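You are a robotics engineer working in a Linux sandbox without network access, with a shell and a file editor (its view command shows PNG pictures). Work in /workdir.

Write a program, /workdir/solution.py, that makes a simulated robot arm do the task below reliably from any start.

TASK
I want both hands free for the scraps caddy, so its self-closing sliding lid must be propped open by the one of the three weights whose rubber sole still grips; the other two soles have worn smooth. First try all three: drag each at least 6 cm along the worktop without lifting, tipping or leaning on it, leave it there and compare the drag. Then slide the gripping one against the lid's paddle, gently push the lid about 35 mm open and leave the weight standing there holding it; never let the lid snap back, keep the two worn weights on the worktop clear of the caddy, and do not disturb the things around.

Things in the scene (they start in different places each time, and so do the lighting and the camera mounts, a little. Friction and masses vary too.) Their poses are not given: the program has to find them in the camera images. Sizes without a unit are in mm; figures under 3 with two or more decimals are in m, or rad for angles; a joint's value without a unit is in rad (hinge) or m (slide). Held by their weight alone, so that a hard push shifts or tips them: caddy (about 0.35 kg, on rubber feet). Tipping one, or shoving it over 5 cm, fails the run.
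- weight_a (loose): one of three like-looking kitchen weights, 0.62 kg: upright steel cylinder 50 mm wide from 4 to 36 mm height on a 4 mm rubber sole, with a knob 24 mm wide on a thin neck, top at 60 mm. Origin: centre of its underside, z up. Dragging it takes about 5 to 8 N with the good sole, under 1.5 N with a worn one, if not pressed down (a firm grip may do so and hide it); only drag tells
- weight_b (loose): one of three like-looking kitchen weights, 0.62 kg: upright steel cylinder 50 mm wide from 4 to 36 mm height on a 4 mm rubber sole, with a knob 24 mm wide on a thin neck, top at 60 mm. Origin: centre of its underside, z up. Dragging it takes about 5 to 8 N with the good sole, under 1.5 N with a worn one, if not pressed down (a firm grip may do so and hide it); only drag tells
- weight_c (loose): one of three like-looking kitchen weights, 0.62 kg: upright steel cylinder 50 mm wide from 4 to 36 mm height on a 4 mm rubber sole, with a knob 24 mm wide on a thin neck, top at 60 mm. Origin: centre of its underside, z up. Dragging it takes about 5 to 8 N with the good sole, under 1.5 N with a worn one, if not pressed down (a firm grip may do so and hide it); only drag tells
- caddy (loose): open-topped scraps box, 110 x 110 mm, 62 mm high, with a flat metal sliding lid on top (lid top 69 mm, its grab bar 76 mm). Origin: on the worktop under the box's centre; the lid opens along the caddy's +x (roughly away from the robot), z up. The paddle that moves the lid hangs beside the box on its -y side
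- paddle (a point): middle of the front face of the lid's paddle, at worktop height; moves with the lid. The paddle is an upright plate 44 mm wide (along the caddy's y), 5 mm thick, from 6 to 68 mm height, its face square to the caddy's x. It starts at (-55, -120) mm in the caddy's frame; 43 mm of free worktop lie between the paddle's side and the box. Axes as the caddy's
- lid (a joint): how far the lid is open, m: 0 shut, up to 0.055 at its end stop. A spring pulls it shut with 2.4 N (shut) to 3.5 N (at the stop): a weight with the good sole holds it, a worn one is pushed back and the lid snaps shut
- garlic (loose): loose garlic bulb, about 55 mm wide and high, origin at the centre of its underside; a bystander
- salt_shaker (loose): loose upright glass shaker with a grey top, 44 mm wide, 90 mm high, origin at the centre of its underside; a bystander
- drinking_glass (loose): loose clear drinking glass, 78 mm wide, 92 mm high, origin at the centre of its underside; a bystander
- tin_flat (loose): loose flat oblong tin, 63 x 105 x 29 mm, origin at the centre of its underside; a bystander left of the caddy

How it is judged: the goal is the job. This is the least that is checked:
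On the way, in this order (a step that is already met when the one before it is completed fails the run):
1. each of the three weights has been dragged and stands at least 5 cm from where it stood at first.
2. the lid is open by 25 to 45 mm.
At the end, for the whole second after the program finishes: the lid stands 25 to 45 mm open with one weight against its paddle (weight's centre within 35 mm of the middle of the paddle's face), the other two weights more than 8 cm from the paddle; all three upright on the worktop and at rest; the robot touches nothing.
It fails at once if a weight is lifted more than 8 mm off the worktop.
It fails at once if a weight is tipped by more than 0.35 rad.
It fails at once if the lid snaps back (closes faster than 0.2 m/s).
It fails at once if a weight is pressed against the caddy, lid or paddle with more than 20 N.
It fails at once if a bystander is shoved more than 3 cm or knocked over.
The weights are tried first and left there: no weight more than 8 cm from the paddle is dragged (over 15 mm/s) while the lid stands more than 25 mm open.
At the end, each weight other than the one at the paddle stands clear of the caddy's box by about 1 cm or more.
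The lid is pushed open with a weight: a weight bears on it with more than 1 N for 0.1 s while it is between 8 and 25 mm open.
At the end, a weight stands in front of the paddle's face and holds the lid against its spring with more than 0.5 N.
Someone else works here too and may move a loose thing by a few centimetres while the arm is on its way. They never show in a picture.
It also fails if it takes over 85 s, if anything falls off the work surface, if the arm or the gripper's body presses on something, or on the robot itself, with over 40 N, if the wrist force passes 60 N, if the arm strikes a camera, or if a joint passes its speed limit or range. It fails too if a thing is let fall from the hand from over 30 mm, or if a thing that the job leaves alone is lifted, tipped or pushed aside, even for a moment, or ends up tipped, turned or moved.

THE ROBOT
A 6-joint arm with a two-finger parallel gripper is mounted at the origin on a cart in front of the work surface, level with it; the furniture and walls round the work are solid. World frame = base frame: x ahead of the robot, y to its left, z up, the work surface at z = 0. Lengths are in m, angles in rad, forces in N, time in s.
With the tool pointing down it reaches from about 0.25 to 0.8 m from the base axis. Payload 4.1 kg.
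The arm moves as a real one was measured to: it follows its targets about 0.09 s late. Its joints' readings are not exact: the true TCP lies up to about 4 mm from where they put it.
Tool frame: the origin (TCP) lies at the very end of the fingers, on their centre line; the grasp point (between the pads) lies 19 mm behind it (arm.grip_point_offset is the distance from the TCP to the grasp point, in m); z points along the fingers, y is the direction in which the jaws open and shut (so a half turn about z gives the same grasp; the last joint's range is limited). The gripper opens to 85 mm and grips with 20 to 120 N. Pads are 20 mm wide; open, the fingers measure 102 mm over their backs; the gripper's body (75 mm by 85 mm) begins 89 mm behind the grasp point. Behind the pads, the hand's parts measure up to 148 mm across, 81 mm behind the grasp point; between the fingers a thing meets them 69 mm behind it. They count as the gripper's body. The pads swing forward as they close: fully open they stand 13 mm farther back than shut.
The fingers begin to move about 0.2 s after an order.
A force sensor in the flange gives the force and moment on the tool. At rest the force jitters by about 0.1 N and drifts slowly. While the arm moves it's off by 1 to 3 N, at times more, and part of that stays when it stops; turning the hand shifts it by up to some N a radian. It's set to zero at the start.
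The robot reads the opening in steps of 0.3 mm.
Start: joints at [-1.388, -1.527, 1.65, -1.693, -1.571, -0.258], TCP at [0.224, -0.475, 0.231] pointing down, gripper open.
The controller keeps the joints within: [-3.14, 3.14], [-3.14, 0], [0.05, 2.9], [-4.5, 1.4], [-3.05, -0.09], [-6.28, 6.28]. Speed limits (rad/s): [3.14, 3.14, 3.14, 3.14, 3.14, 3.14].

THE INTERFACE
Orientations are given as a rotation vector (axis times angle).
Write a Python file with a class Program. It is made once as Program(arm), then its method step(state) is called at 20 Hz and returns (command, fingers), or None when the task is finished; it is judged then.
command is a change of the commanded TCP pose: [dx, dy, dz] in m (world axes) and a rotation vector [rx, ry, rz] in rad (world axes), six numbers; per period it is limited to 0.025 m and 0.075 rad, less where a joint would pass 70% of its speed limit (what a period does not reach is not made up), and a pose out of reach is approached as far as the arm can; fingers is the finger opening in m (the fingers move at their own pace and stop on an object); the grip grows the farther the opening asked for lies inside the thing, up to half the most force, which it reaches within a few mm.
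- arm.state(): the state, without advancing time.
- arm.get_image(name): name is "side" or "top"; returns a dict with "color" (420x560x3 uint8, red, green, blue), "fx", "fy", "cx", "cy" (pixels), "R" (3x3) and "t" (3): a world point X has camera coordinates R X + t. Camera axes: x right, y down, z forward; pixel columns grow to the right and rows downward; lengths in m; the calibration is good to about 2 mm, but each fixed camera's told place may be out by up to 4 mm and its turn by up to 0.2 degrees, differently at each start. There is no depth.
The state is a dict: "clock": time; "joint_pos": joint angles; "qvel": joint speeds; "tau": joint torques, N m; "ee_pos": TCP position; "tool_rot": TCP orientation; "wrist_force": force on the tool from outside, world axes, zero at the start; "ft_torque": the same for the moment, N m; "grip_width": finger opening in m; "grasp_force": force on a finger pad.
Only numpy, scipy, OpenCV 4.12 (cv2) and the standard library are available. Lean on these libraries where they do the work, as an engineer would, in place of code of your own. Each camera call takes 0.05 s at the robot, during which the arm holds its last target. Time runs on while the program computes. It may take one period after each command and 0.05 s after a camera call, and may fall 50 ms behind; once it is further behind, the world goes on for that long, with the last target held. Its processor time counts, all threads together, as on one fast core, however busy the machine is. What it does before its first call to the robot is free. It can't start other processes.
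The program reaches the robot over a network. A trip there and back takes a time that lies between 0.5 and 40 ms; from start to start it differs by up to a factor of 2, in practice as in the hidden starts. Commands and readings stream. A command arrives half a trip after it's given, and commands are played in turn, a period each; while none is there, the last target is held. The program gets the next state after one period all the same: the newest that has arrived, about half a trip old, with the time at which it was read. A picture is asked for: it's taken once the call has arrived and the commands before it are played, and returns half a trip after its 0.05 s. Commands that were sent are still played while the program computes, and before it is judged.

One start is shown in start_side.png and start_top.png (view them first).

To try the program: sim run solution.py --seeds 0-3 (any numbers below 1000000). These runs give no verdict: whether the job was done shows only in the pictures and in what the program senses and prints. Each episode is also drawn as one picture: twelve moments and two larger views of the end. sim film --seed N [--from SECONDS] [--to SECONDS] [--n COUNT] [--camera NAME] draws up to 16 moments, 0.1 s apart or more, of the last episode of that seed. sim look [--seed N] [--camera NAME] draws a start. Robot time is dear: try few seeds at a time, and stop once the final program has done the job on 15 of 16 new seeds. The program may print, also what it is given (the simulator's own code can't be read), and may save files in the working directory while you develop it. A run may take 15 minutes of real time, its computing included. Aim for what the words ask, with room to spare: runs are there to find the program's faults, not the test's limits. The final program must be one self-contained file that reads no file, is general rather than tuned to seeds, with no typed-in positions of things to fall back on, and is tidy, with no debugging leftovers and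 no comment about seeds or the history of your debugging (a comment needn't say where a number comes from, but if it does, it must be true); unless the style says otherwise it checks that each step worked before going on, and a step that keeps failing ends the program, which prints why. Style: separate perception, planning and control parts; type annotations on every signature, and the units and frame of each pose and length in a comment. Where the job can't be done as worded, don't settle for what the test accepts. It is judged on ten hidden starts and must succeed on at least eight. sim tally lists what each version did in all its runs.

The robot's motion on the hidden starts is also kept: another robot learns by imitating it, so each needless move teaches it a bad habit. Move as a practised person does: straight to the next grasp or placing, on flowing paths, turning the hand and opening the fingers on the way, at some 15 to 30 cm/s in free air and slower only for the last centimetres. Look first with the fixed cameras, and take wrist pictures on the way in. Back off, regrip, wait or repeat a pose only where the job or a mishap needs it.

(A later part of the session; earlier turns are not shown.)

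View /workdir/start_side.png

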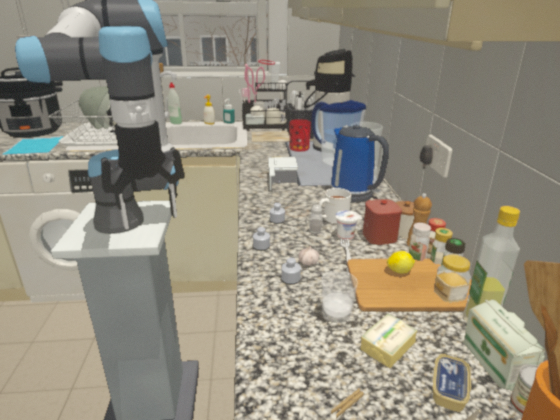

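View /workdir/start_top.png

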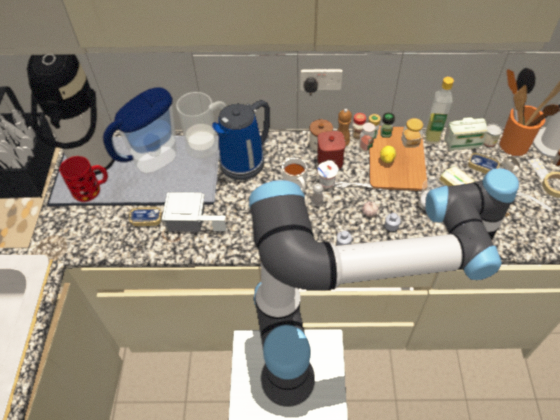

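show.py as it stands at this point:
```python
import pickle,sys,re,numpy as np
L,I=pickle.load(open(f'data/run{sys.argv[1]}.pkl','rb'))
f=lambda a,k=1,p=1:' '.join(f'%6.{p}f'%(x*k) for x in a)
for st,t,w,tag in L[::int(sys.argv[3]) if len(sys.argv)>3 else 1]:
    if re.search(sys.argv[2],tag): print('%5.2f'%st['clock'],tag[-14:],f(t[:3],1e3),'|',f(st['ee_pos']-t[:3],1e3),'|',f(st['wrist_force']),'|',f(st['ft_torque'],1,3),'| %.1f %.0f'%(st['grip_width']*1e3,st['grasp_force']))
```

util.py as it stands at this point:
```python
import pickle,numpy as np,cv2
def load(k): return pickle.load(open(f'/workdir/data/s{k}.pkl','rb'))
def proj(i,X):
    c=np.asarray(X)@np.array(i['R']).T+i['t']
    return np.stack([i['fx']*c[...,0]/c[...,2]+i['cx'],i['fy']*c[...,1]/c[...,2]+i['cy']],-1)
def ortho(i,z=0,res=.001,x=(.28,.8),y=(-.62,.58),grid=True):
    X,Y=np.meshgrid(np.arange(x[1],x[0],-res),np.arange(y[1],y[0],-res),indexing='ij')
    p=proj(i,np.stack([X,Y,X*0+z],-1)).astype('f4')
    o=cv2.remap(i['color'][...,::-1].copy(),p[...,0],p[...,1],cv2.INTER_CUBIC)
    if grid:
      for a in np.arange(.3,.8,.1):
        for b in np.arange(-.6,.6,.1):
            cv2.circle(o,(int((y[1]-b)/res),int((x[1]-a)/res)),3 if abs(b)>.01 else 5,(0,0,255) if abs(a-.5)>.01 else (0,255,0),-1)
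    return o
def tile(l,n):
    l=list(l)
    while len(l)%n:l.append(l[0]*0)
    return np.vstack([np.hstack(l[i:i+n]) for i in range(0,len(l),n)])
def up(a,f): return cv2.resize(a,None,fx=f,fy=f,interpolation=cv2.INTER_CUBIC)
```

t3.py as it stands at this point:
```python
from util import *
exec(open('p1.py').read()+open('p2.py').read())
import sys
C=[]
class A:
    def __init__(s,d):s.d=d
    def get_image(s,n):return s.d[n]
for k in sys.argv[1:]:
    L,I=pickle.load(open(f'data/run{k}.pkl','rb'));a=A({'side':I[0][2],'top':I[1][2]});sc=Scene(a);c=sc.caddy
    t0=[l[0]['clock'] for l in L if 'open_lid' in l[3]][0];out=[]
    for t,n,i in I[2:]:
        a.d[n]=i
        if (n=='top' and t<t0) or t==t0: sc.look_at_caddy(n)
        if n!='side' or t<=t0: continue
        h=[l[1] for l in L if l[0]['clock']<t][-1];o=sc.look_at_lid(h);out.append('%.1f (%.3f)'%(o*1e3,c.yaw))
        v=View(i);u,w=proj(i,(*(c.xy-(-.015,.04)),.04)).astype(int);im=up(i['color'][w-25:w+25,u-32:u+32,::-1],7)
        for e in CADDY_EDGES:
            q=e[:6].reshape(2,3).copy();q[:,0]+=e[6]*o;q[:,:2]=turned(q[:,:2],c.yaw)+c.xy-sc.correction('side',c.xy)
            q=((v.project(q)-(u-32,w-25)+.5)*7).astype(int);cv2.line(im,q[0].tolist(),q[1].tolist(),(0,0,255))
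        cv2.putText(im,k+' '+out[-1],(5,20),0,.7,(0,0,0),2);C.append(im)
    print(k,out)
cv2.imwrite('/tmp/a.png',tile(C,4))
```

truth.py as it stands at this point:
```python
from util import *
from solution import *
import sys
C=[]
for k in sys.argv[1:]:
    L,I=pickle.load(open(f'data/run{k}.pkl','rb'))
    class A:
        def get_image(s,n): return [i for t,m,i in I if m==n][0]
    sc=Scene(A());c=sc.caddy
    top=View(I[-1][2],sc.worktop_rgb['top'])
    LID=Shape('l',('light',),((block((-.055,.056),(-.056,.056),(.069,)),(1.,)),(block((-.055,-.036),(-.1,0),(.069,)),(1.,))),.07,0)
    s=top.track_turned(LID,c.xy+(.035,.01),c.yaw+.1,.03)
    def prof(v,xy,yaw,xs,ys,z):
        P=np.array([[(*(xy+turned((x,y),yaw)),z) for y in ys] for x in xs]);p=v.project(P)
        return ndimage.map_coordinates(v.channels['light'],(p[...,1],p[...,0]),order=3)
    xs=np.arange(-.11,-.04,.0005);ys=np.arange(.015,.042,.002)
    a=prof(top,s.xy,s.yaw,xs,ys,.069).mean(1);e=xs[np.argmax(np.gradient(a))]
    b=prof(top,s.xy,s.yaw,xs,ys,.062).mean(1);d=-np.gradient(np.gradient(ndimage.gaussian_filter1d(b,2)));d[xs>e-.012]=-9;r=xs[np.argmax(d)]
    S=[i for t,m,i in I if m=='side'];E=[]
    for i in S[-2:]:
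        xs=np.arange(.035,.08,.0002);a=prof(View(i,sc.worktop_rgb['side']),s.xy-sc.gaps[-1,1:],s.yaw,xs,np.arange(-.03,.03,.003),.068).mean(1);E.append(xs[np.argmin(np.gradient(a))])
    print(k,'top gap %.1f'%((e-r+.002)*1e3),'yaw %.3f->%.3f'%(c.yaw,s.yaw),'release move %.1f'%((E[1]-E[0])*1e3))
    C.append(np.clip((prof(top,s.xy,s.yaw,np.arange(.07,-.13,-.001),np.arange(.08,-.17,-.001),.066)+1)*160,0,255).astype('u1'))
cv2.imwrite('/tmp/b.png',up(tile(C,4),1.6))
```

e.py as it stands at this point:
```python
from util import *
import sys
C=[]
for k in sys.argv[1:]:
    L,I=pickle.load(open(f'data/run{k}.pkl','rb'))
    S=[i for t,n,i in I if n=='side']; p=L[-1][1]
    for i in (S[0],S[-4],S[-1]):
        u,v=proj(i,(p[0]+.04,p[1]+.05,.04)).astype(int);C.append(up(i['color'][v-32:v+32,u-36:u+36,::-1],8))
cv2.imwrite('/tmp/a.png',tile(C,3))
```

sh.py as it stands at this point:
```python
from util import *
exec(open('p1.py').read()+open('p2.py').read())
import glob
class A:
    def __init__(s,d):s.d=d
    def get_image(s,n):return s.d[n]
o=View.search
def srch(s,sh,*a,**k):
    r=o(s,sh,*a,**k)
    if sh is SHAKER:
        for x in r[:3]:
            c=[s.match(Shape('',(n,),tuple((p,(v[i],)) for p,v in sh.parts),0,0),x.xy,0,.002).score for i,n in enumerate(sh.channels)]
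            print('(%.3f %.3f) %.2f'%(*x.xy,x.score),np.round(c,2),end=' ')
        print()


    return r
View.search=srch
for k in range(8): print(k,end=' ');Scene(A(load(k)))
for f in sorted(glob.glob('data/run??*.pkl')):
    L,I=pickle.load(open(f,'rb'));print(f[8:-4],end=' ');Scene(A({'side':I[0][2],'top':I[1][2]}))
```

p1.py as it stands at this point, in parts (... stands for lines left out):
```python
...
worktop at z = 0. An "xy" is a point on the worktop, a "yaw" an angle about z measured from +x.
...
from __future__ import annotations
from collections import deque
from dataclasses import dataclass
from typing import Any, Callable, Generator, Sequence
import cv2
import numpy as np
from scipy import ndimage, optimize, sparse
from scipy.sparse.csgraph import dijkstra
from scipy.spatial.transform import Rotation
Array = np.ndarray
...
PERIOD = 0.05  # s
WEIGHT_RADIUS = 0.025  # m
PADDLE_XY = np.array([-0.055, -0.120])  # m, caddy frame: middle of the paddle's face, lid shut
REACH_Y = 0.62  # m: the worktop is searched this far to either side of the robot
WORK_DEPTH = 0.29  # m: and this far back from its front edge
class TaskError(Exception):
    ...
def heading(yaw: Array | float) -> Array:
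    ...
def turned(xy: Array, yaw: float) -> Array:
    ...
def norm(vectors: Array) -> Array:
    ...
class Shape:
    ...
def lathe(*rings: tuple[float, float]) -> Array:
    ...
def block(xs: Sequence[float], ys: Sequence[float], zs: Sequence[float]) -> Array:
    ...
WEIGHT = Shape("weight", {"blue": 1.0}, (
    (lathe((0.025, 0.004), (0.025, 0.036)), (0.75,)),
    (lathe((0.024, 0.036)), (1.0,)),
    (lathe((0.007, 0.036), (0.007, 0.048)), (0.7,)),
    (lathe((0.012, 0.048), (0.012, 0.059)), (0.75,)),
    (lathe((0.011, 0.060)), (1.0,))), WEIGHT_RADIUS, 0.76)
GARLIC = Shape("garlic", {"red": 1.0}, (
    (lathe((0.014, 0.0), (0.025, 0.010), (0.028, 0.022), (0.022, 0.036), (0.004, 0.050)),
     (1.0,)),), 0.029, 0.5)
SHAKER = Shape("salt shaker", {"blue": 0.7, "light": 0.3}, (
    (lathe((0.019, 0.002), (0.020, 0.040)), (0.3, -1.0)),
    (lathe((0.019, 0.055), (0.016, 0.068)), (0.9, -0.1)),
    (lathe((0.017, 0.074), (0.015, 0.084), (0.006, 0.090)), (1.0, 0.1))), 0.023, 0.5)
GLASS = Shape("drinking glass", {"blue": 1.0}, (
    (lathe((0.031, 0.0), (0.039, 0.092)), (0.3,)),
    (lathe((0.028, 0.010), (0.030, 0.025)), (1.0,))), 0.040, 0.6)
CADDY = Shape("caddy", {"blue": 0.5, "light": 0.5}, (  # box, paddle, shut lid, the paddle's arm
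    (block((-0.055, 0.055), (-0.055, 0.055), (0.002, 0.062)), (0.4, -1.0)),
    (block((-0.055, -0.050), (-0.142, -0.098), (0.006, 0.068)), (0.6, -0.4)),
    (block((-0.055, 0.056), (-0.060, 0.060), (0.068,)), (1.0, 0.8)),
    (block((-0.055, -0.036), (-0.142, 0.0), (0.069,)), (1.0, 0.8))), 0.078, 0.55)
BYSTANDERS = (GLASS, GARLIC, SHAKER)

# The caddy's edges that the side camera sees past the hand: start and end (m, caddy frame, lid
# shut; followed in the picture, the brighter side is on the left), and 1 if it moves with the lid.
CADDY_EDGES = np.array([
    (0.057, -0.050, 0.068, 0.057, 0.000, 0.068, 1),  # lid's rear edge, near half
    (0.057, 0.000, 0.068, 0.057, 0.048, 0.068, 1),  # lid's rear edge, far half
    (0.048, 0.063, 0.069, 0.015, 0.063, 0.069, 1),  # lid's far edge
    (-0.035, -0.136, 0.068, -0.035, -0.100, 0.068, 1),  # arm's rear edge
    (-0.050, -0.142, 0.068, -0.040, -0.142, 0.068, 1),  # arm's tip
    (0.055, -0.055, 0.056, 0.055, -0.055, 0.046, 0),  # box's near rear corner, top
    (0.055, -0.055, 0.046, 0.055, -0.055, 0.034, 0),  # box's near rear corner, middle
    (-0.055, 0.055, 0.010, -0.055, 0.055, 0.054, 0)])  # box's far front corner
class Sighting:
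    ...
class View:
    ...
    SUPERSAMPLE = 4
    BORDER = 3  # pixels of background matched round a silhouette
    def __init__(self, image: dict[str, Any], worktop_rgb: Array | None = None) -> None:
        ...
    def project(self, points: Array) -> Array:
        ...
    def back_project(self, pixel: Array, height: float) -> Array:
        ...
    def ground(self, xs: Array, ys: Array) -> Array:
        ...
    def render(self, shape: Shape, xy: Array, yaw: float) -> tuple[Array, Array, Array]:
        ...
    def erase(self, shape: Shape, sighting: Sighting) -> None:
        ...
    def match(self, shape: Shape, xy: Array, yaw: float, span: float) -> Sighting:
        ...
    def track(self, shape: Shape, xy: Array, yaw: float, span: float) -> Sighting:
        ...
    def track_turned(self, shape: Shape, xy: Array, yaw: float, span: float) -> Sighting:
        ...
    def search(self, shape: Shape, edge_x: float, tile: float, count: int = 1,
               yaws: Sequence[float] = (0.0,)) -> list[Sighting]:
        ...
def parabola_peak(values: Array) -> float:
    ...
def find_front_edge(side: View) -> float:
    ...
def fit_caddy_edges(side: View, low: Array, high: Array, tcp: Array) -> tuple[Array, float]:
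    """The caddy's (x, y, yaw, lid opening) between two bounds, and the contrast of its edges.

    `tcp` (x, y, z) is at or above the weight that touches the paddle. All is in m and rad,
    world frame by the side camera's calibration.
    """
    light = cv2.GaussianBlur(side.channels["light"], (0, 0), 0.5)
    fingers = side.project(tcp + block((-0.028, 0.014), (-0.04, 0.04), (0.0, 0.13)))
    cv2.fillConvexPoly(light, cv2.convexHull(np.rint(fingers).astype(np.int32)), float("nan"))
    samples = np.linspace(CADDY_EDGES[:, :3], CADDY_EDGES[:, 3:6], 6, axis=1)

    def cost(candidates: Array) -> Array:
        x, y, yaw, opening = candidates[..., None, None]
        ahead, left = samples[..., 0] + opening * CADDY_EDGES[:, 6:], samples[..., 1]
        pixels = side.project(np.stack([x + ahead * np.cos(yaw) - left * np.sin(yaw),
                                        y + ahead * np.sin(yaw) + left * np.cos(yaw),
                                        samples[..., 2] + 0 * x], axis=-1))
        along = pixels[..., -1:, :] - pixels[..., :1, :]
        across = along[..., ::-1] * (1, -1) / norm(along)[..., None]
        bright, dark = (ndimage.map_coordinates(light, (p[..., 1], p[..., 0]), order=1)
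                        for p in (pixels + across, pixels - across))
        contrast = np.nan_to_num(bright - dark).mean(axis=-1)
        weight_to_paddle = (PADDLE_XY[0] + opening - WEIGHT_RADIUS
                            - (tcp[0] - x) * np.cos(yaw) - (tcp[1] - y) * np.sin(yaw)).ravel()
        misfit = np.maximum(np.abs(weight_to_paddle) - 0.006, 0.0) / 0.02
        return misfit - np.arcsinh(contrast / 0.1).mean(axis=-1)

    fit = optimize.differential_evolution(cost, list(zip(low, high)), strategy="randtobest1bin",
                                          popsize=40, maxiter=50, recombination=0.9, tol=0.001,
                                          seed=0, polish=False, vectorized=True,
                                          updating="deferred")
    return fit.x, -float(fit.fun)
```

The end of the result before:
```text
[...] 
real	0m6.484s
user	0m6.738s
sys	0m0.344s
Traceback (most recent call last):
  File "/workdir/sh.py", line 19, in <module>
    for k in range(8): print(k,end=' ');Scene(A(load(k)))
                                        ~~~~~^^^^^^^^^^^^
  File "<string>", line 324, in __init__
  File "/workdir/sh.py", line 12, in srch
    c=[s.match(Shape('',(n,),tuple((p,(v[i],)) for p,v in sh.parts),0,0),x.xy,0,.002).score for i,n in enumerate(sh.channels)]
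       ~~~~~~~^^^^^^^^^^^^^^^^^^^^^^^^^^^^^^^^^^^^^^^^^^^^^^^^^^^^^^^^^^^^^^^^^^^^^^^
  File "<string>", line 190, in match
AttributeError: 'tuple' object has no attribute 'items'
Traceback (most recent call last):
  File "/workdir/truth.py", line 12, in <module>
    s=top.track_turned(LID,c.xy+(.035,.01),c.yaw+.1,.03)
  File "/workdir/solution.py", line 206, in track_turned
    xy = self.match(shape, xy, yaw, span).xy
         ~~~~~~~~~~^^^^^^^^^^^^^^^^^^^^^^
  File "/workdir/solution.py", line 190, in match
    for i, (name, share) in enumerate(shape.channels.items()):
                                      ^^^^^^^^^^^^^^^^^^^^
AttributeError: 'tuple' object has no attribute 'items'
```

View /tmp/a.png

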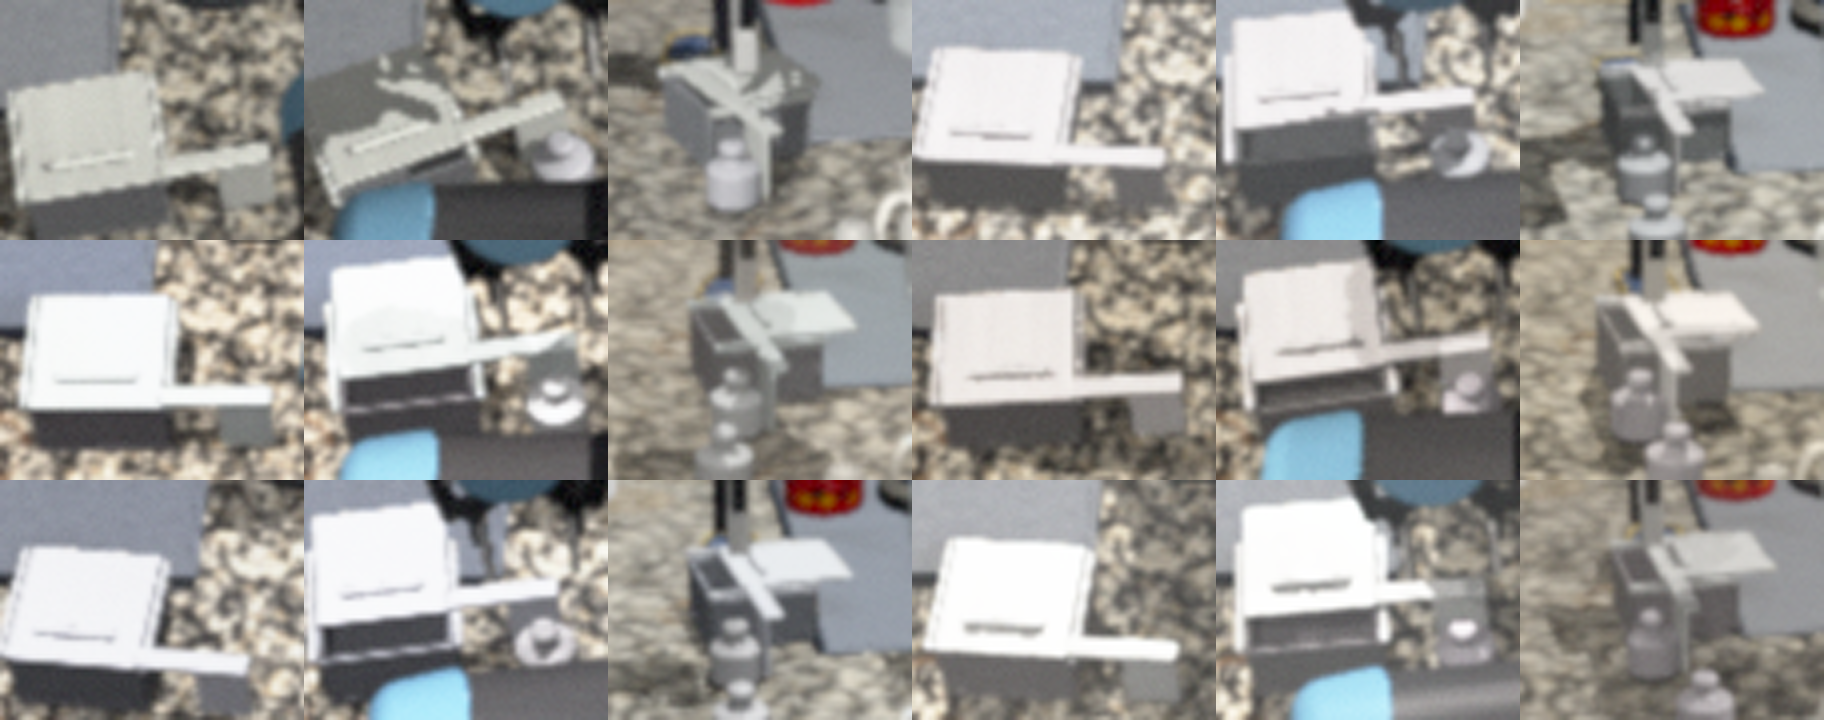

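```bash
cd /workdir; sed -i "s/Shape('l',('light',)/Shape('l',{'light':1.}/" truth.py; sed -i "s/Shape('',(n,)/Shape('',{n:1.}/" sh.py; python3 truth.py {20..25}; python3 sh.py | tr '\n' ';'; echo; python3 show.py 23 'try_weight/drag' 1 | sed -n 6,24p; python3 show.py 20 'open_lid' 2|cut -c1-120; cat > v.py <<'E'
from util import *
exec(open('p1.py').read()+open('p2.py').read())
class A:
    def __init__(s,d):s.d=d
    def get_image(s,n):return s.d[n]
C=[]
for k,js in((20,(0,-3)),(23,(-3,)),(14,(-3,))):
    L,I=pickle.load(open(f'data/run{k}.pkl','rb'));sc=Scene(A({'side':I[0][2],'top':I[1][2]}))
    for j in js:
        i=I[j][2];u,w=proj(i,(*(sc.caddy.xy-(-.02,.04)),.04)).astype(int);c=i['color'][w-25:w+25,u-32:u+32];l=np.log((c+4.)/sc.worktop_rgb['side'])
        C+=[up(c[...,::-1],8)]+[up(cv2.cvtColor(np.clip(a,0,255).astype('u1'),8),8) for a in(80+(l[...,2]-l[...,0])*700,128+(l[...,1]-(l[...,0]+l[...,2])/2)*2500)]
cv2.imwrite('/tmp/a.png',tile(C,3))
E
python3 v.py
```

View /tmp/a.png

```text
20 top gap 68.5 yaw 0.172->0.112 release move -6.0
21 top gap 31.0 yaw 0.001->0.139 release move -5.2
22 top gap 29.0 yaw 0.018->0.145 release move -2.6
23 top gap 25.5 yaw 0.072->0.164 release move -10.8
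24 top gap 31.0 yaw -0.071->0.189 release move -3.6
25 top gap 31.0 yaw -0.069->0.144 release move -1.6
0 (0.586 -0.108) 0.73 [0.76 0.75] ;1 (0.599 -0.113) 0.72 [0.81 0.59] ;2 (0.610 -0.099) 0.68 [0.77 0.51] ;3 (0.628 -0.119) 0.72 [0.73 0.71] ;4 (0.581 -0.114) 0.77 [0.78 0.75] ;5 (0.608 -0.105) 0.74 [0.74 0.75] ;6 (0.626 -0.102) 0.72 [0.78 0.62] ;7 (0.584 -0.096) 0.75 [0.74 0.79] ;10 (0.620 -0.106) 0.70 [0.79 0.55] ;11 (0.591 -0.109) 0.61 [0.86 0.19] ;12 (0.621 -0.098) 0.72 [0.73 0.68] ;13 (0.619 -0.096) 0.75 [0.78 0.69] ;14 (0.603 -0.119) 0.71 [0.8  0.56] ;15 (0.614 -0.103) 0.74 [0.76 0.69] ;20 (0.611 -0.123) 0.63 [0.81 0.32] ;21 (0.609 -0.119) 0.75 [0.78 0.7 ] ;22 (0.589 -0.114) 0.76 [0.76 0.76] ;23 (0.610 -0.108) 0.70 [0.75 0.6 ] ;24 (0.598 -0.115) 0.76 [0.78 0.75] ;25 (0.627 -0.113) 0.66 [0.75 0.47] ;
 3.97 ry_weight/drag  498.8  -16.3    6.9 |   -1.6   -1.7    0.0 |   -1.4    2.5   -0.1 | -0.009 -0.007  0.107 | 80.4 0
 4.02 ry_weight/drag  499.6  -15.4    6.9 |   -1.9   -2.1    0.0 |   -2.1    2.7    0.4 | -0.002 -0.001  0.122 | 78.3 0
 4.07 ry_weight/drag  500.4  -14.5    6.9 |   -2.3   -2.5    0.0 |   -1.7    2.5    0.6 | -0.019 -0.014  0.113 | 76.6 0
 4.12 ry_weight/drag  501.4  -13.4    6.9 |   -2.6   -2.9   -0.0 |   -1.7    3.3    1.1 |  0.003  0.012  0.123 | 74.5 0
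 4.17 ry_weight/drag  502.6  -12.1    6.9 |   -3.0   -3.3   -0.0 |   -1.2    2.9    0.9 | -0.009 -0.002  0.105 | 72.4 0
 4.22 ry_weight/drag  503.8  -10.8    6.9 |   -3.4   -3.7   -0.0 |   -1.5    3.3   -0.2 | -0.026 -0.001  0.098 | 70.3 0
 4.27 ry_weight/drag  505.1   -9.3    6.9 |   -3.7   -4.1    0.0 |   -1.8    2.7   -0.3 | -0.018  0.011  0.100 | 68.6 0
 4.32 ry_weight/drag  506.6   -7.7    6.9 |   -4.2   -4.8    0.0 |   -2.2    1.5    1.0 | -0.233  0.033  0.144 | 66.5 0
 4.37 ry_weight/drag  508.2   -6.0    6.9 |   -4.6   -5.3    0.1 |   -2.1    1.6    0.9 | -0.233  0.076  0.109 | 64.4 0
 4.42 ry_weight/drag  509.9   -4.1    6.9 |   -4.9   -5.7    0.1 |   -2.7    1.2    0.7 | -0.248  0.070  0.103 | 62.6 0
 4.47 ry_weight/drag  511.7   -2.1    6.9 |   -5.3   -6.1    0.1 |   -2.5    1.8    0.7 | -0.242  0.087  0.111 | 60.6 0
 4.52 ry_weight/drag  513.6    0.0    6.9 |   -5.6   -6.5    0.1 |   -1.4    2.4    0.8 | -0.267  0.126  0.115 | 59.2 0
 4.57 ry_weight/drag  515.6    2.3    7.0 |   -6.0   -6.8    0.0 |   -4.2    0.7    3.0 | -0.732  0.659  0.103 | 59.2 2
 4.62 ry_weight/drag  517.8    4.6    7.0 |   -6.4   -7.2   -0.0 |   -4.2    0.4    2.1 | -0.732  0.612  0.118 | 59.2 2
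 4.67 ry_weight/drag  520.1    7.2    7.0 |   -6.7   -7.6   -0.1 |   -3.8    0.7    1.5 | -0.677  0.559  0.103 | 59.2 1
 4.72 ry_weight/drag  522.4    9.7    7.0 |   -7.1   -7.9   -0.1 |   -3.6    1.2    0.8 | -0.611  0.517  0.116 | 59.2 1
 4.77 ry_weight/drag  524.8   12.3    7.1 |   -7.3   -8.1   -0.1 |   -3.4    0.5    0.9 | -0.551  0.483  0.097 | 59.2 1
 4.82 ry_weight/drag  527.1   14.9    7.0 |   -7.4   -8.2   -0.1 |   -2.7    1.9   -0.4 | -0.439  0.394  0.100 | 59.2 1
 4.87 ry_weight/drag  529.5   17.5    7.0 |   -7.4   -8.2   -0.1 |   -3.9    1.8   -0.6 | -0.426  0.357  0.108 | 59.2 1
20.32 lid/push/slide  459.7  110.3    8.7 |   -0.3   -5.2   -0.2 |   -6.2   -9.2    0.6 | -1.066  0.120 -0.083 | 47.7 36
20.49 lid/push/slide  459.9  110.4    8.7 |   -0.3   -0.5   -0.2 |   -5.0   -9.4   -1.9 | -0.821 -0.060 -0.090 | 47.7 36
20.59 lid/push/slide  460.6  110.5    8.7 |   -1.0   -0.4   -0.2 |   -7.2   -9.9   -0.5 | -0.903  0.519 -0.076 | 47.7 36
20.69 lid/push/slide  461.9  110.7    8.8 |   -2.1   -0.6   -0.3 |  -14.7  -11.8    7.2 | -1.203  2.642 -0.071 | 47.7 37
20.79 lid/push/slide  463.6  111.0    8.9 |   -2.9   -0.6   -0.4 |   -6.2   -7.2   -4.2 | -0.197  0.348 -0.093 | 47.7 36
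20.89 lid/push/slide  465.8  111.4    8.9 |   -3.4   -0.5   -0.3 |   -7.0   -7.1   -5.7 | -0.080  0.089 -0.103 | 47.7 36
20.99 lid/push/slide  468.4  111.9    8.9 |   -4.2   -0.6   -0.3 |   -8.8   -7.4   -2.1 | -0.203  0.888 -0.083 | 47.7 36
21.09 lid/push/slide  471.4  112.4    8.9 |   -4.7   -0.7   -0.4 |   -7.6   -6.9   -2.3 | -0.186  0.726 -0.081 | 47.7 36
21.19 lid/push/slide  474.3  112.9    8.8 |   -4.8   -0.7   -0.3 |   -8.1   -7.2   -3.0 | -0.167  0.587 -0.102 | 47.7 36
21.29 lid/push/slide  477.3  113.4    8.8 |   -4.8   -0.8   -0.3 |   -8.5   -6.9   -3.4 | -0.163  0.661 -0.119 | 47.7 36
21.39 lid/push/slide  480.2  113.9    8.8 |   -4.8   -0.8   -0.4 |   -9.4   -7.2   -2.0 | -0.198  0.819 -0.139 | 47.7 36
21.49 lid/push/slide  483.1  114.4    8.8 |   -4.8   -0.8   -0.4 |   -8.7   -5.7   -3.2 | -0.161  0.696 -0.114 | 47.7 36
21.59 lid/push/slide  486.1  114.9    8.8 |   -4.8   -0.8   -0.3 |   -8.6   -7.1   -2.9 | -0.193  0.741 -0.096 | 47.7 36
21.69 lid/push/slide  489.0  115.4    8.8 |   -4.8   -0.8   -0.3 |   -9.3   -7.2   -2.5 | -0.201  0.803 -0.113 | 47.7 36
21.79 lid/push/slide  492.0  115.9    8.8 |   -4.8   -0.8   -0.4 |   -8.9   -7.3   -2.4 | -0.197  0.779 -0.117 | 47.7 36
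21.89 lid/push/slide  494.9  116.5    8.8 |   -4.8   -0.8   -0.4 |   -9.2   -7.2   -2.2 | -0.186  0.753 -0.103 | 47.7 36
21.99 lid/push/slide  497.8  117.0    8.8 |   -5.0   -0.8   -0.4 |  -14.5   -9.4    4.3 | -0.594  2.433 -0.113 | 47.7 36
22.09 lid/push/slide  500.8  117.5    8.8 |   -5.0   -0.9   -0.4 |   -9.5   -8.3   -1.4 | -0.456  1.199 -0.102 | 47.7 36
22.19 lid/push/slide  503.7  118.0    8.8 |   -5.0   -0.8   -0.5 |   -9.2   -7.3   -2.3 | -0.414  1.015 -0.135 | 47.7 36
22.29 lid/push/slide  506.7  118.5    8.8 |   -5.0   -0.8   -0.4 |   -8.9   -7.8   -3.6 | -0.431  0.977 -0.124 | 47.7 36
22.39 lid/push/slide  509.6  119.0    8.8 |   -5.0   -0.9   -0.5 |   -9.7   -8.2   -2.4 | -0.463  1.056 -0.118 | 47.7 36
22.49 lid/push/slide  512.5  119.5    8.8 |   -5.0   -0.9   -0.4 |   -9.1   -8.0   -2.6 | -0.459  1.067 -0.108 | 47.7 36
22.59 lid/push/slide  515.5  120.0    8.8 |   -5.0   -0.9   -0.5 |   -8.7   -7.7   -1.4 | -0.464  1.018 -0.096 | 47.7 36
22.69 lid/push/slide  518.4  120.5    8.8 |   -5.0   -0.9   -0.5 |   -8.6   -7.9   -3.6 | -0.441  0.871 -0.092 | 47.7 36
22.79 lid/push/slide  521.4  121.0    8.8 |   -5.0   -0.9   -0.5 |   -8.4   -8.6   -2.8 | -0.466  0.950 -0.103 | 47.7 36
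22.89 lid/push/slide  524.3  121.5    8.8 |   -5.0   -0.9   -0.5 |   -8.6   -8.2   -3.0 | -0.466  0.994 -0.084 | 47.7 36
22.99 lid/push/slide  526.7  122.0    8.8 |   -4.4   -0.8   -0.5 |  -10.0   -7.5   -2.4 | -0.476  1.011 -0.131 | 47.7 36
23.09 open_lid/wait  526.7  122.0    8.8 |   -1.6   -0.3   -0.5 |   -7.9   -8.1   -4.3 | -0.425  0.805 -0.119 | 47.7 36
23.26 lid/push/slide  526.7  122.0    8.9 |   -0.8   -0.2   -0.6 |  -10.7   -8.6   -1.0 | -0.623  1.509 -0.105 | 47.7 36
23.36 lid/push/slide  527.1  122.1    8.9 |   -1.1   -0.3   -0.5 |   -7.6   -8.1   -6.0 | -0.512  0.521 -0.122 | 47.7 36
23.46 lid/push/slide  527.9  122.4    8.8 |   -1.7   -0.5   -0.5 |   -9.8   -8.6   -3.5 | -0.645  1.114 -0.122 | 47.7 36
23.56 lid/push/slide  529.2  122.8    8.8 |   -2.4   -0.7   -0.5 |  -10.8   -8.6   -2.3 | -0.658  1.431 -0.098 | 47.7 36
23.66 lid/push/slide  530.8  123.3    8.8 |   -3.0   -0.9   -0.5 |  -10.1   -8.5   -2.3 | -0.579  1.437 -0.085 | 47.7 36
23.76 lid/push/slide  532.9  124.0    8.8 |   -3.6   -1.0   -0.5 |  -11.0   -7.9   -3.0 | -0.535  1.435 -0.094 | 47.7 36
23.86 lid/push/slide  535.4  124.7    8.8 |   -4.2   -1.2   -0.5 |  -10.4   -8.7   -2.3 | -0.573  1.466 -0.078 | 47.7 36
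23.96 open_lid/wait  536.2  125.0    8.8 |   -2.8   -0.8   -0.5 |  -11.0   -8.4   -2.1 | -0.586  1.435 -0.091 | 47.7 36
24.06 lid/push/slide  536.2  125.0    9.0 |   -1.0   -0.2   -0.7 |  -10.4   -7.8   -2.5 | -0.561  1.410 -0.110 | 47.7 36
24.23 lid/push/slide  536.4  125.1    8.9 |   -1.0   -0.3   -0.6 |   -9.4   -8.2   -4.7 | -0.552  0.994 -0.093 | 47.7 36
24.32 lid/push/slide  537.1  125.4    8.9 |   -1.5   -0.5   -0.6 |   -8.7   -8.4   -5.4 | -0.611  0.830 -0.113 | 47.7 36
24.43 lid/push/slide  538.2  125.9    8.8 |   -2.2   -0.9   -0.5 |   -8.9   -9.0   -5.2 | -0.831  0.881 -0.136 | 47.7 36
24.52 lid/push/slide  539.8  126.5    8.8 |   -2.9   -1.2   -0.5 |  -10.0   -8.9   -3.7 | -0.990  1.101 -0.134 | 47.7 36
24.62 lid/push/slide  541.8  127.4    8.8 |   -3.5   -1.5   -0.5 |  -10.1   -9.2   -3.3 | -1.005  1.146 -0.147 | 47.7 36
24.73 lid/push/slide  543.9  128.2    8.8 |   -3.7   -1.6   -0.5 |   -9.9  -10.8   -2.2 | -1.097  1.213 -0.120 | 47.7 36
24.82 open_lid/wait  543.9  128.2    8.8 |   -1.6   -0.8   -0.5 |   -9.8   -9.6   -2.8 | -1.056  1.131 -0.149 | 47.7 36
```

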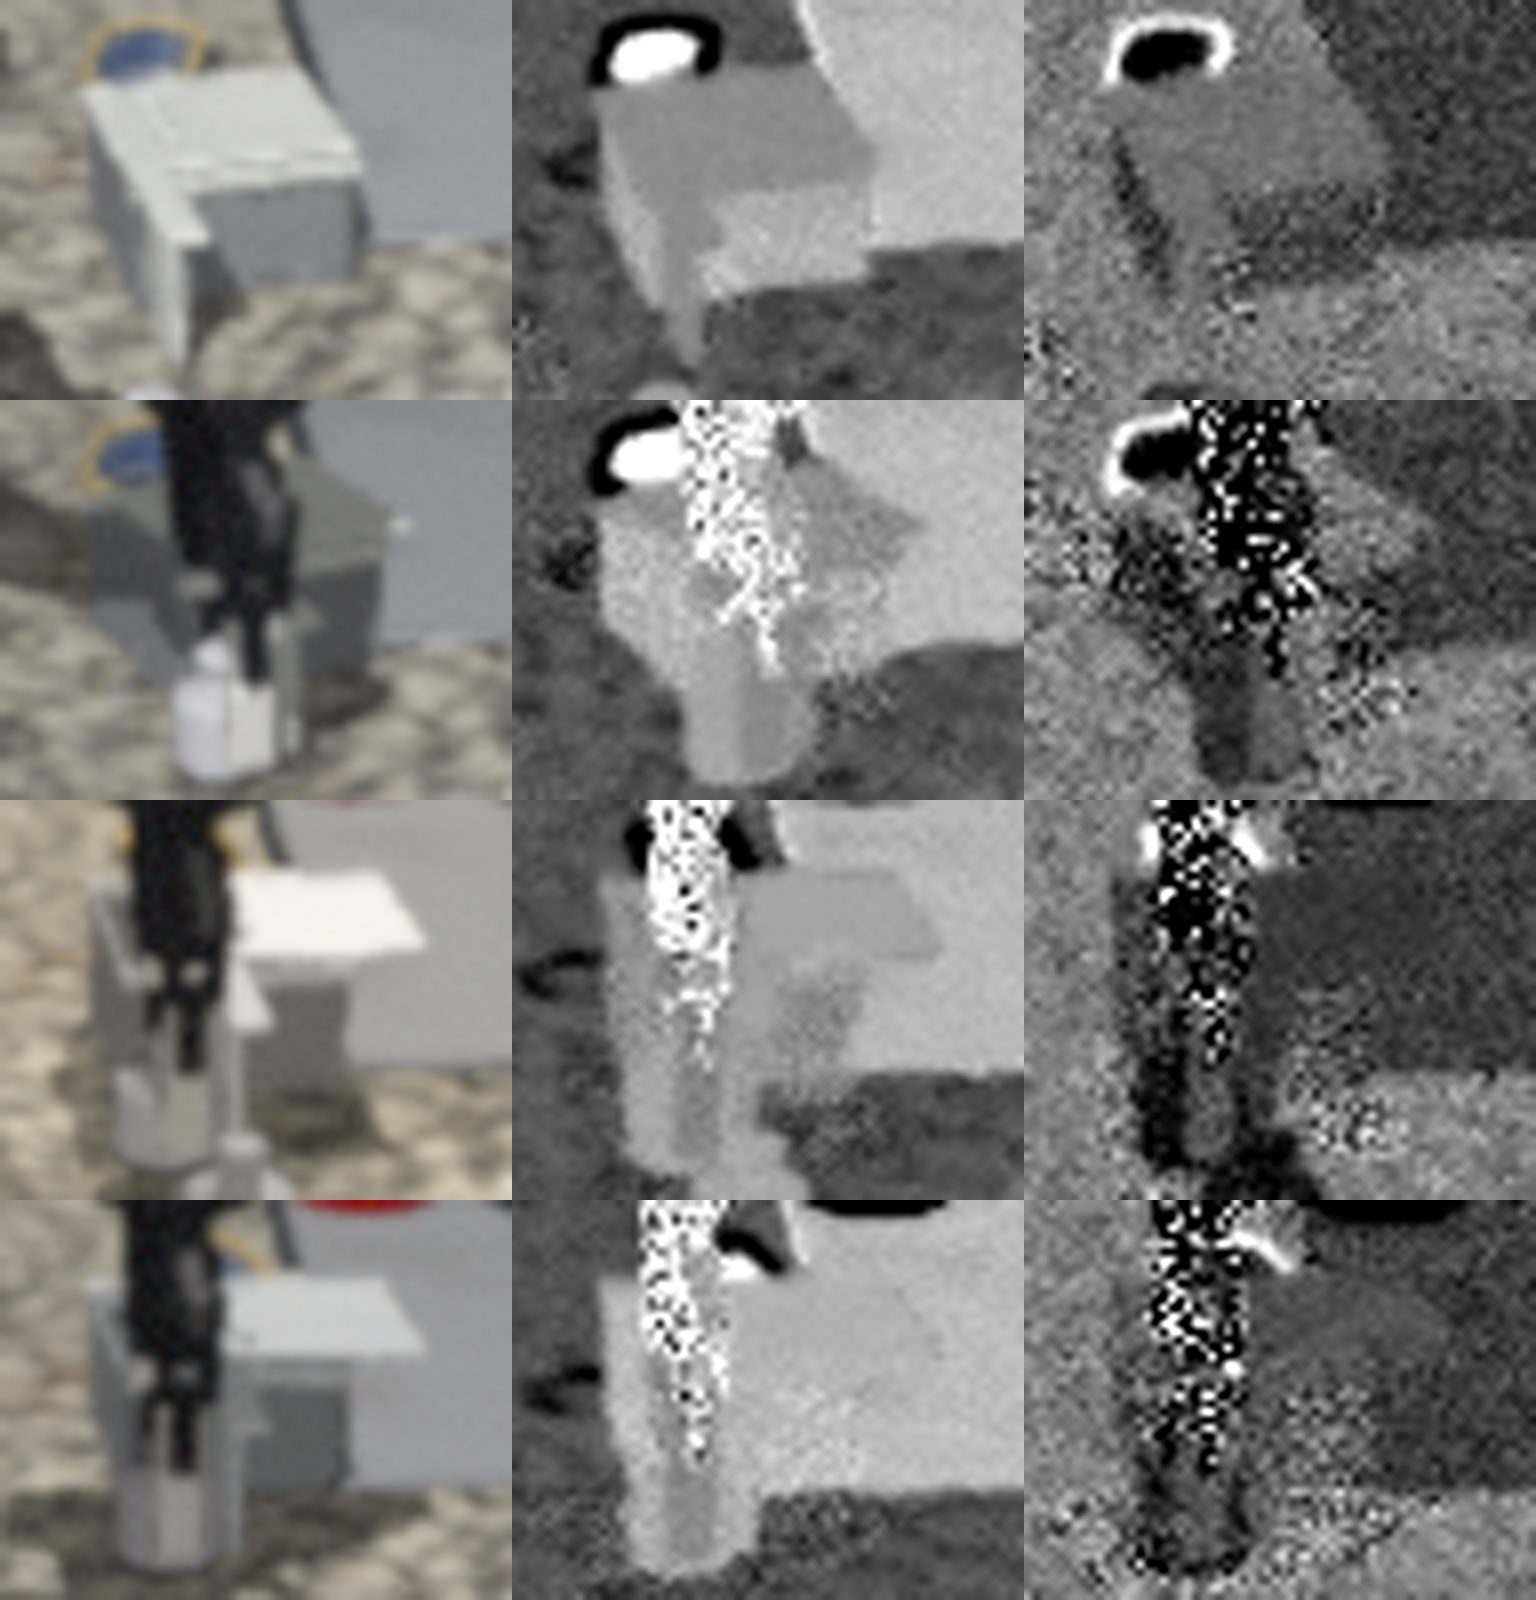

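```bash
cd /workdir; python3 show.py 23 'open_lid|let_go' 1 | tail -44|cut -c1-130; python3 - <<'E'
def rep(s,a,b):
    assert a in s,a
    return s.replace(a,b)
s=open('p1.py').read()
a=s.index('    light = cv2.GaussianBlur(side.ch');b=s.index("    samples = np.lin")
s=s[:a]+'''    # Log brightness and hue as one complex image; the hue keeps its edges in the arm's shadow.
    log_rgb = np.log(cv2.GaussianBlur(side.rgb, (0, 0), 0.5) + 30)
    colour = log_rgb[..., 1] + 4j * (log_rgb[..., 2] - log_rgb[..., 0])
    fingers = side.project(tcp + block((-0.028, 0.014), (-0.04, 0.04), (0.0, 0.13)))
    hidden = np.zeros(colour.shape, np.uint8)
    cv2.fillConvexPoly(hidden, cv2.convexHull(np.rint(fingers).astype(np.int32)), 1)
    colour[hidden > 0] = np.nan
'''+s[b:]
a=s.index('        bright, dark =');b=s.index("        weight_to_paddle =")
s=s[:a]+'''        one, other = (ndimage.map_coordinates(colour, (p[..., 1], p[..., 0]), order=1)
                      for p in (pixels + across, pixels - across))
        contrast = np.nan_to_num(np.abs(one - other)).mean(axis=-1)
'''+s[b:]
s=rep(s,'''lid
# shut; followed in the picture, the brighter side is on the left), and 1 if it moves with the lid.''','''lid
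# shut), and 1 if the edge moves with the lid.''')
open('p1.py','w').write(s)
E
sed -i 's/    t0=\[l/    sc.recalibrate(([l[1] for l in L if "open_lid" in l[3]][0][:2]-push_start(sc))\/.6*(int(k)>10))\n    t0=[l/' t3.py
python3 t3.py 0 1 2 3 10 11 12 13 14 15 21 22 24 25; python3 t3.py 20 23 21 14
```

View /tmp/a.png

```text
23.13 lid/push/slide  524.1  155.7    8.9 |   -5.5   -0.4   -0.6 |  -11.8    4.2   -3.1 | -0.366  1.457  0.255 | 47.7 36
23.18 lid/push/slide  525.6  155.8    8.9 |   -5.5   -0.4   -0.6 |  -11.4    4.1   -3.2 | -0.393  1.448  0.249 | 47.7 36
23.23 lid/push/slide  526.5  155.9    8.8 |   -4.9   -0.4   -0.6 |  -11.8    3.8   -3.5 | -0.411  1.445  0.249 | 47.7 36
23.28 open_lid/wait  526.5  155.9    8.8 |   -3.5   -0.3   -0.6 |  -11.9    3.6   -3.0 | -0.419  1.444  0.268 | 47.7 36
23.33 open_lid/wait  526.5  155.9    8.8 |   -2.1   -0.2   -0.6 |  -10.8    4.1   -3.3 | -0.436  1.331  0.239 | 47.7 36
23.38 lid/push/slide  526.5  155.9    9.0 |   -1.2   -0.2   -0.8 |  -11.4    4.9   -3.6 | -0.451  1.316  0.244 | 47.7 36
23.51 lid/push/slide  526.6  155.9    9.0 |   -1.0   -0.2   -0.8 |  -13.0    4.5   -2.4 | -0.520  1.710  0.245 | 47.7 36
23.56 lid/push/slide  526.8  155.9    9.0 |   -1.1   -0.2   -0.7 |  -11.2    4.9   -4.9 | -0.442  1.157  0.249 | 47.7 36
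23.61 lid/push/slide  527.0  156.0    9.0 |   -1.3   -0.3   -0.7 |  -10.1    5.0   -6.5 | -0.492  0.830  0.225 | 47.7 36
23.66 lid/push/slide  527.4  156.1    8.9 |   -1.6   -0.4   -0.6 |  -10.3    4.9   -6.3 | -0.544  0.916  0.226 | 47.7 36
23.71 lid/push/slide  527.9  156.2    8.9 |   -2.0   -0.5   -0.6 |  -10.6    4.2   -5.6 | -0.639  1.038  0.203 | 47.7 36
23.76 lid/push/slide  528.5  156.4    8.9 |   -2.3   -0.6   -0.6 |  -10.5    3.7   -5.2 | -0.698  1.135  0.206 | 47.7 36
23.81 lid/push/slide  529.2  156.5    8.9 |   -2.7   -0.7   -0.6 |  -11.0    3.3   -4.6 | -0.759  1.251  0.205 | 47.7 36
23.86 lid/push/slide  530.1  156.7    8.9 |   -3.0   -0.8   -0.6 |  -11.8    2.9   -3.7 | -0.787  1.373  0.200 | 47.7 36
23.91 lid/push/slide  531.0  157.0    8.9 |   -3.4   -0.9   -0.6 |  -12.2    2.5   -3.5 | -0.779  1.390  0.217 | 47.7 36
23.96 lid/push/slide  532.1  157.2    8.9 |   -3.7   -1.0   -0.6 |  -11.8    2.5   -3.6 | -0.769  1.355  0.198 | 47.7 36
24.01 lid/push/slide  533.2  157.5    8.9 |   -4.1   -1.1   -0.6 |  -12.5    2.8   -3.7 | -0.812  1.411  0.233 | 47.7 36
24.06 lid/push/slide  534.0  157.7    8.9 |   -4.0   -1.0   -0.6 |  -12.5    2.6   -3.2 | -0.820  1.426  0.241 | 47.7 36
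24.11 open_lid/wait  534.0  157.7    8.9 |   -2.9   -0.8   -0.6 |  -12.6    2.3   -2.8 | -0.807  1.445  0.231 | 47.7 36
24.16 open_lid/wait  534.0  157.7    8.9 |   -1.9   -0.5   -0.6 |  -11.4    3.2   -3.3 | -0.775  1.328  0.220 | 47.7 36
24.21 let_go/wait  534.0  157.7    8.9 |   -1.2   -0.4   -0.7 |  -11.0    4.1   -3.7 | -0.759  1.247  0.219 | 47.7 36
24.33 let_go/wait  534.0  157.7    8.9 |   -0.9   -0.3   -0.6 |  -12.2    3.6   -2.8 | -0.876  1.526  0.207 | 47.7 36
24.38 let_go/wait  534.0  157.7    8.9 |   -0.9   -0.3   -0.6 |  -12.4    3.4   -3.2 | -0.885  1.489  0.209 | 47.7 36
24.43 let_go/wait  534.0  157.7    8.9 |   -0.9   -0.3   -0.6 |  -12.4    3.5   -3.2 | -0.889  1.477  0.199 | 47.7 36
24.48 let_go/wait  534.0  157.7    8.9 |   -0.9   -0.3   -0.6 |  -12.2    3.3   -3.4 | -0.895  1.488  0.217 | 47.7 36
24.53 let_go/wait  534.0  157.7    8.9 |   -0.9   -0.3   -0.7 |   -9.1    4.4   -3.2 | -0.395  0.416  0.237 | 50.1 1
24.58 let_go/wait  534.0  157.7    8.9 |   -0.2   -0.1   -0.2 |   -7.0    5.9   -0.1 | -0.023 -0.063  0.239 | 57.4 0
24.63 let_go/move  534.0  157.7    9.8 |   -0.0   -0.0   -1.0 |   -7.2    5.9   -0.2 | -0.039 -0.058  0.243 | 58.8 0
24.68 let_go/move  534.0  157.7   12.4 |   -0.0   -0.0   -3.6 |   -7.0    5.9   -0.2 | -0.034 -0.034  0.253 | 59.2 0
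24.73 let_go/move  534.0  157.7   16.8 |   -0.1   -0.0   -7.8 |   -7.1    5.9   -0.5 | -0.031 -0.039  0.238 | 59.2 0
24.78 let_go/move  534.0  157.7   23.1 |   -0.2   -0.0  -12.9 |   -7.0    6.0   -0.8 | -0.060 -0.043  0.273 | 59.2 0
24.83 let_go/move  534.0  157.7   31.0 |   -0.2   -0.0  -18.4 |   -7.4    5.4   -1.6 | -0.013 -0.056  0.255 | 59.2 0
24.88 let_go/move  534.0  157.7   40.8 |   -0.3   -0.0  -24.0 |   -6.5    4.3   -1.3 | -0.019 -0.045  0.227 | 59.2 0
24.93 let_go/move  534.0  157.7   52.3 |   -0.3   -0.0  -29.5 |   -7.3    5.3   -1.9 | -0.052 -0.044  0.243 | 59.2 0
24.98 let_go/move  534.0  157.7   65.3 |   -0.2   -0.0  -34.8 |   -6.3    5.4   -0.7 | -0.040 -0.028  0.225 | 59.2 0
25.03 let_go/move  534.0  157.7   78.5 |   -0.2   -0.0  -38.4 |   -6.1    5.5   -1.4 | -0.042 -0.052  0.224 | 59.2 0
25.08 let_go/move  534.0  157.7   91.5 |   -0.1   -0.0  -40.2 |   -7.4    5.2    0.3 | -0.031 -0.021  0.243 | 59.2 0
25.13 let_go/move  534.0  157.7  103.1 |   -0.0   -0.0  -39.1 |   -7.6    5.6   -1.8 | -0.040 -0.037  0.236 | 59.2 0
25.18 let_go/move  534.0  157.7  112.8 |    0.1    0.0  -35.9 |   -6.9    6.1   -0.6 | -0.055 -0.032  0.209 | 59.2 0
25.23 let_go/move  534.0  157.7  120.8 |    0.2    0.0  -31.1 |   -6.9    5.5   -0.5 | -0.055 -0.033  0.236 | 59.2 0
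25.28 let_go/move  534.0  157.7  127.0 |    0.3    0.0  -25.7 |   -5.4    5.8   -0.2 | -0.049 -0.017  0.219 | 59.2 0
25.33 let_go/move  534.0  157.7  131.4 |    0.4    0.0  -20.1 |   -7.0    6.2   -0.6 | -0.032 -0.035  0.222 | 59.2 0
25.38 let_go/move  534.0  157.7  134.1 |    0.3    0.0  -14.6 |   -6.7    6.7    0.7 | -0.023 -0.019  0.229 | 59.2 0
25.43 let_go/move  534.0  157.7  135.0 |    0.3    0.0   -9.1 |   -7.9    6.7    0.3 | -0.051 -0.035  0.268 | 59.2 0
0 ['18.2 (0.255)', '33.7 (0.278)', '33.0 (0.279)']
1 ['30.7 (0.157)', '35.3 (0.161)', '29.4 (0.191)']
2 ['4.0 (0.218)', '32.9 (0.233)', '29.5 (0.253)']
3 ['32.7 (0.010)', '31.9 (-0.013)']
10 ['25.2 (0.071)', '39.0 (0.085)', '33.5 (0.079)']
11 ['14.2 (0.211)', '36.0 (0.206)', '33.8 (0.240)']
12 ['22.6 (0.157)', '38.8 (0.134)', '38.8 (0.133)']
13 ['38.9 (0.128)', '35.5 (0.071)']
14 ['31.9 (0.122)', '38.4 (0.100)', '36.1 (0.124)']
15 ['26.2 (0.174)', '39.1 (0.139)', '37.7 (0.151)']
21 ['12.0 (0.119)', '39.2 (0.101)', '35.9 (0.129)']
22 ['18.8 (0.126)', '38.7 (0.124)', '38.5 (0.132)']
24 ['2.9 (0.105)', '32.3 (0.122)', '39.4 (0.127)', '37.0 (0.153)']
25 ['7.0 (0.084)', '39.8 (0.069)', '38.5 (0.084)']
20 ['3.8 (0.321)', '13.8 (0.339)', '21.7 (0.335)', '22.5 (0.340)']
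23 ['30.9 (0.118)', '39.9 (0.080)', '31.7 (0.158)']
21 ['12.0 (0.119)', '39.2 (0.101)', '35.9 (0.129)']
14 ['31.9 (0.122)', '38.4 (0.100)', '36.1 (0.124)']
```

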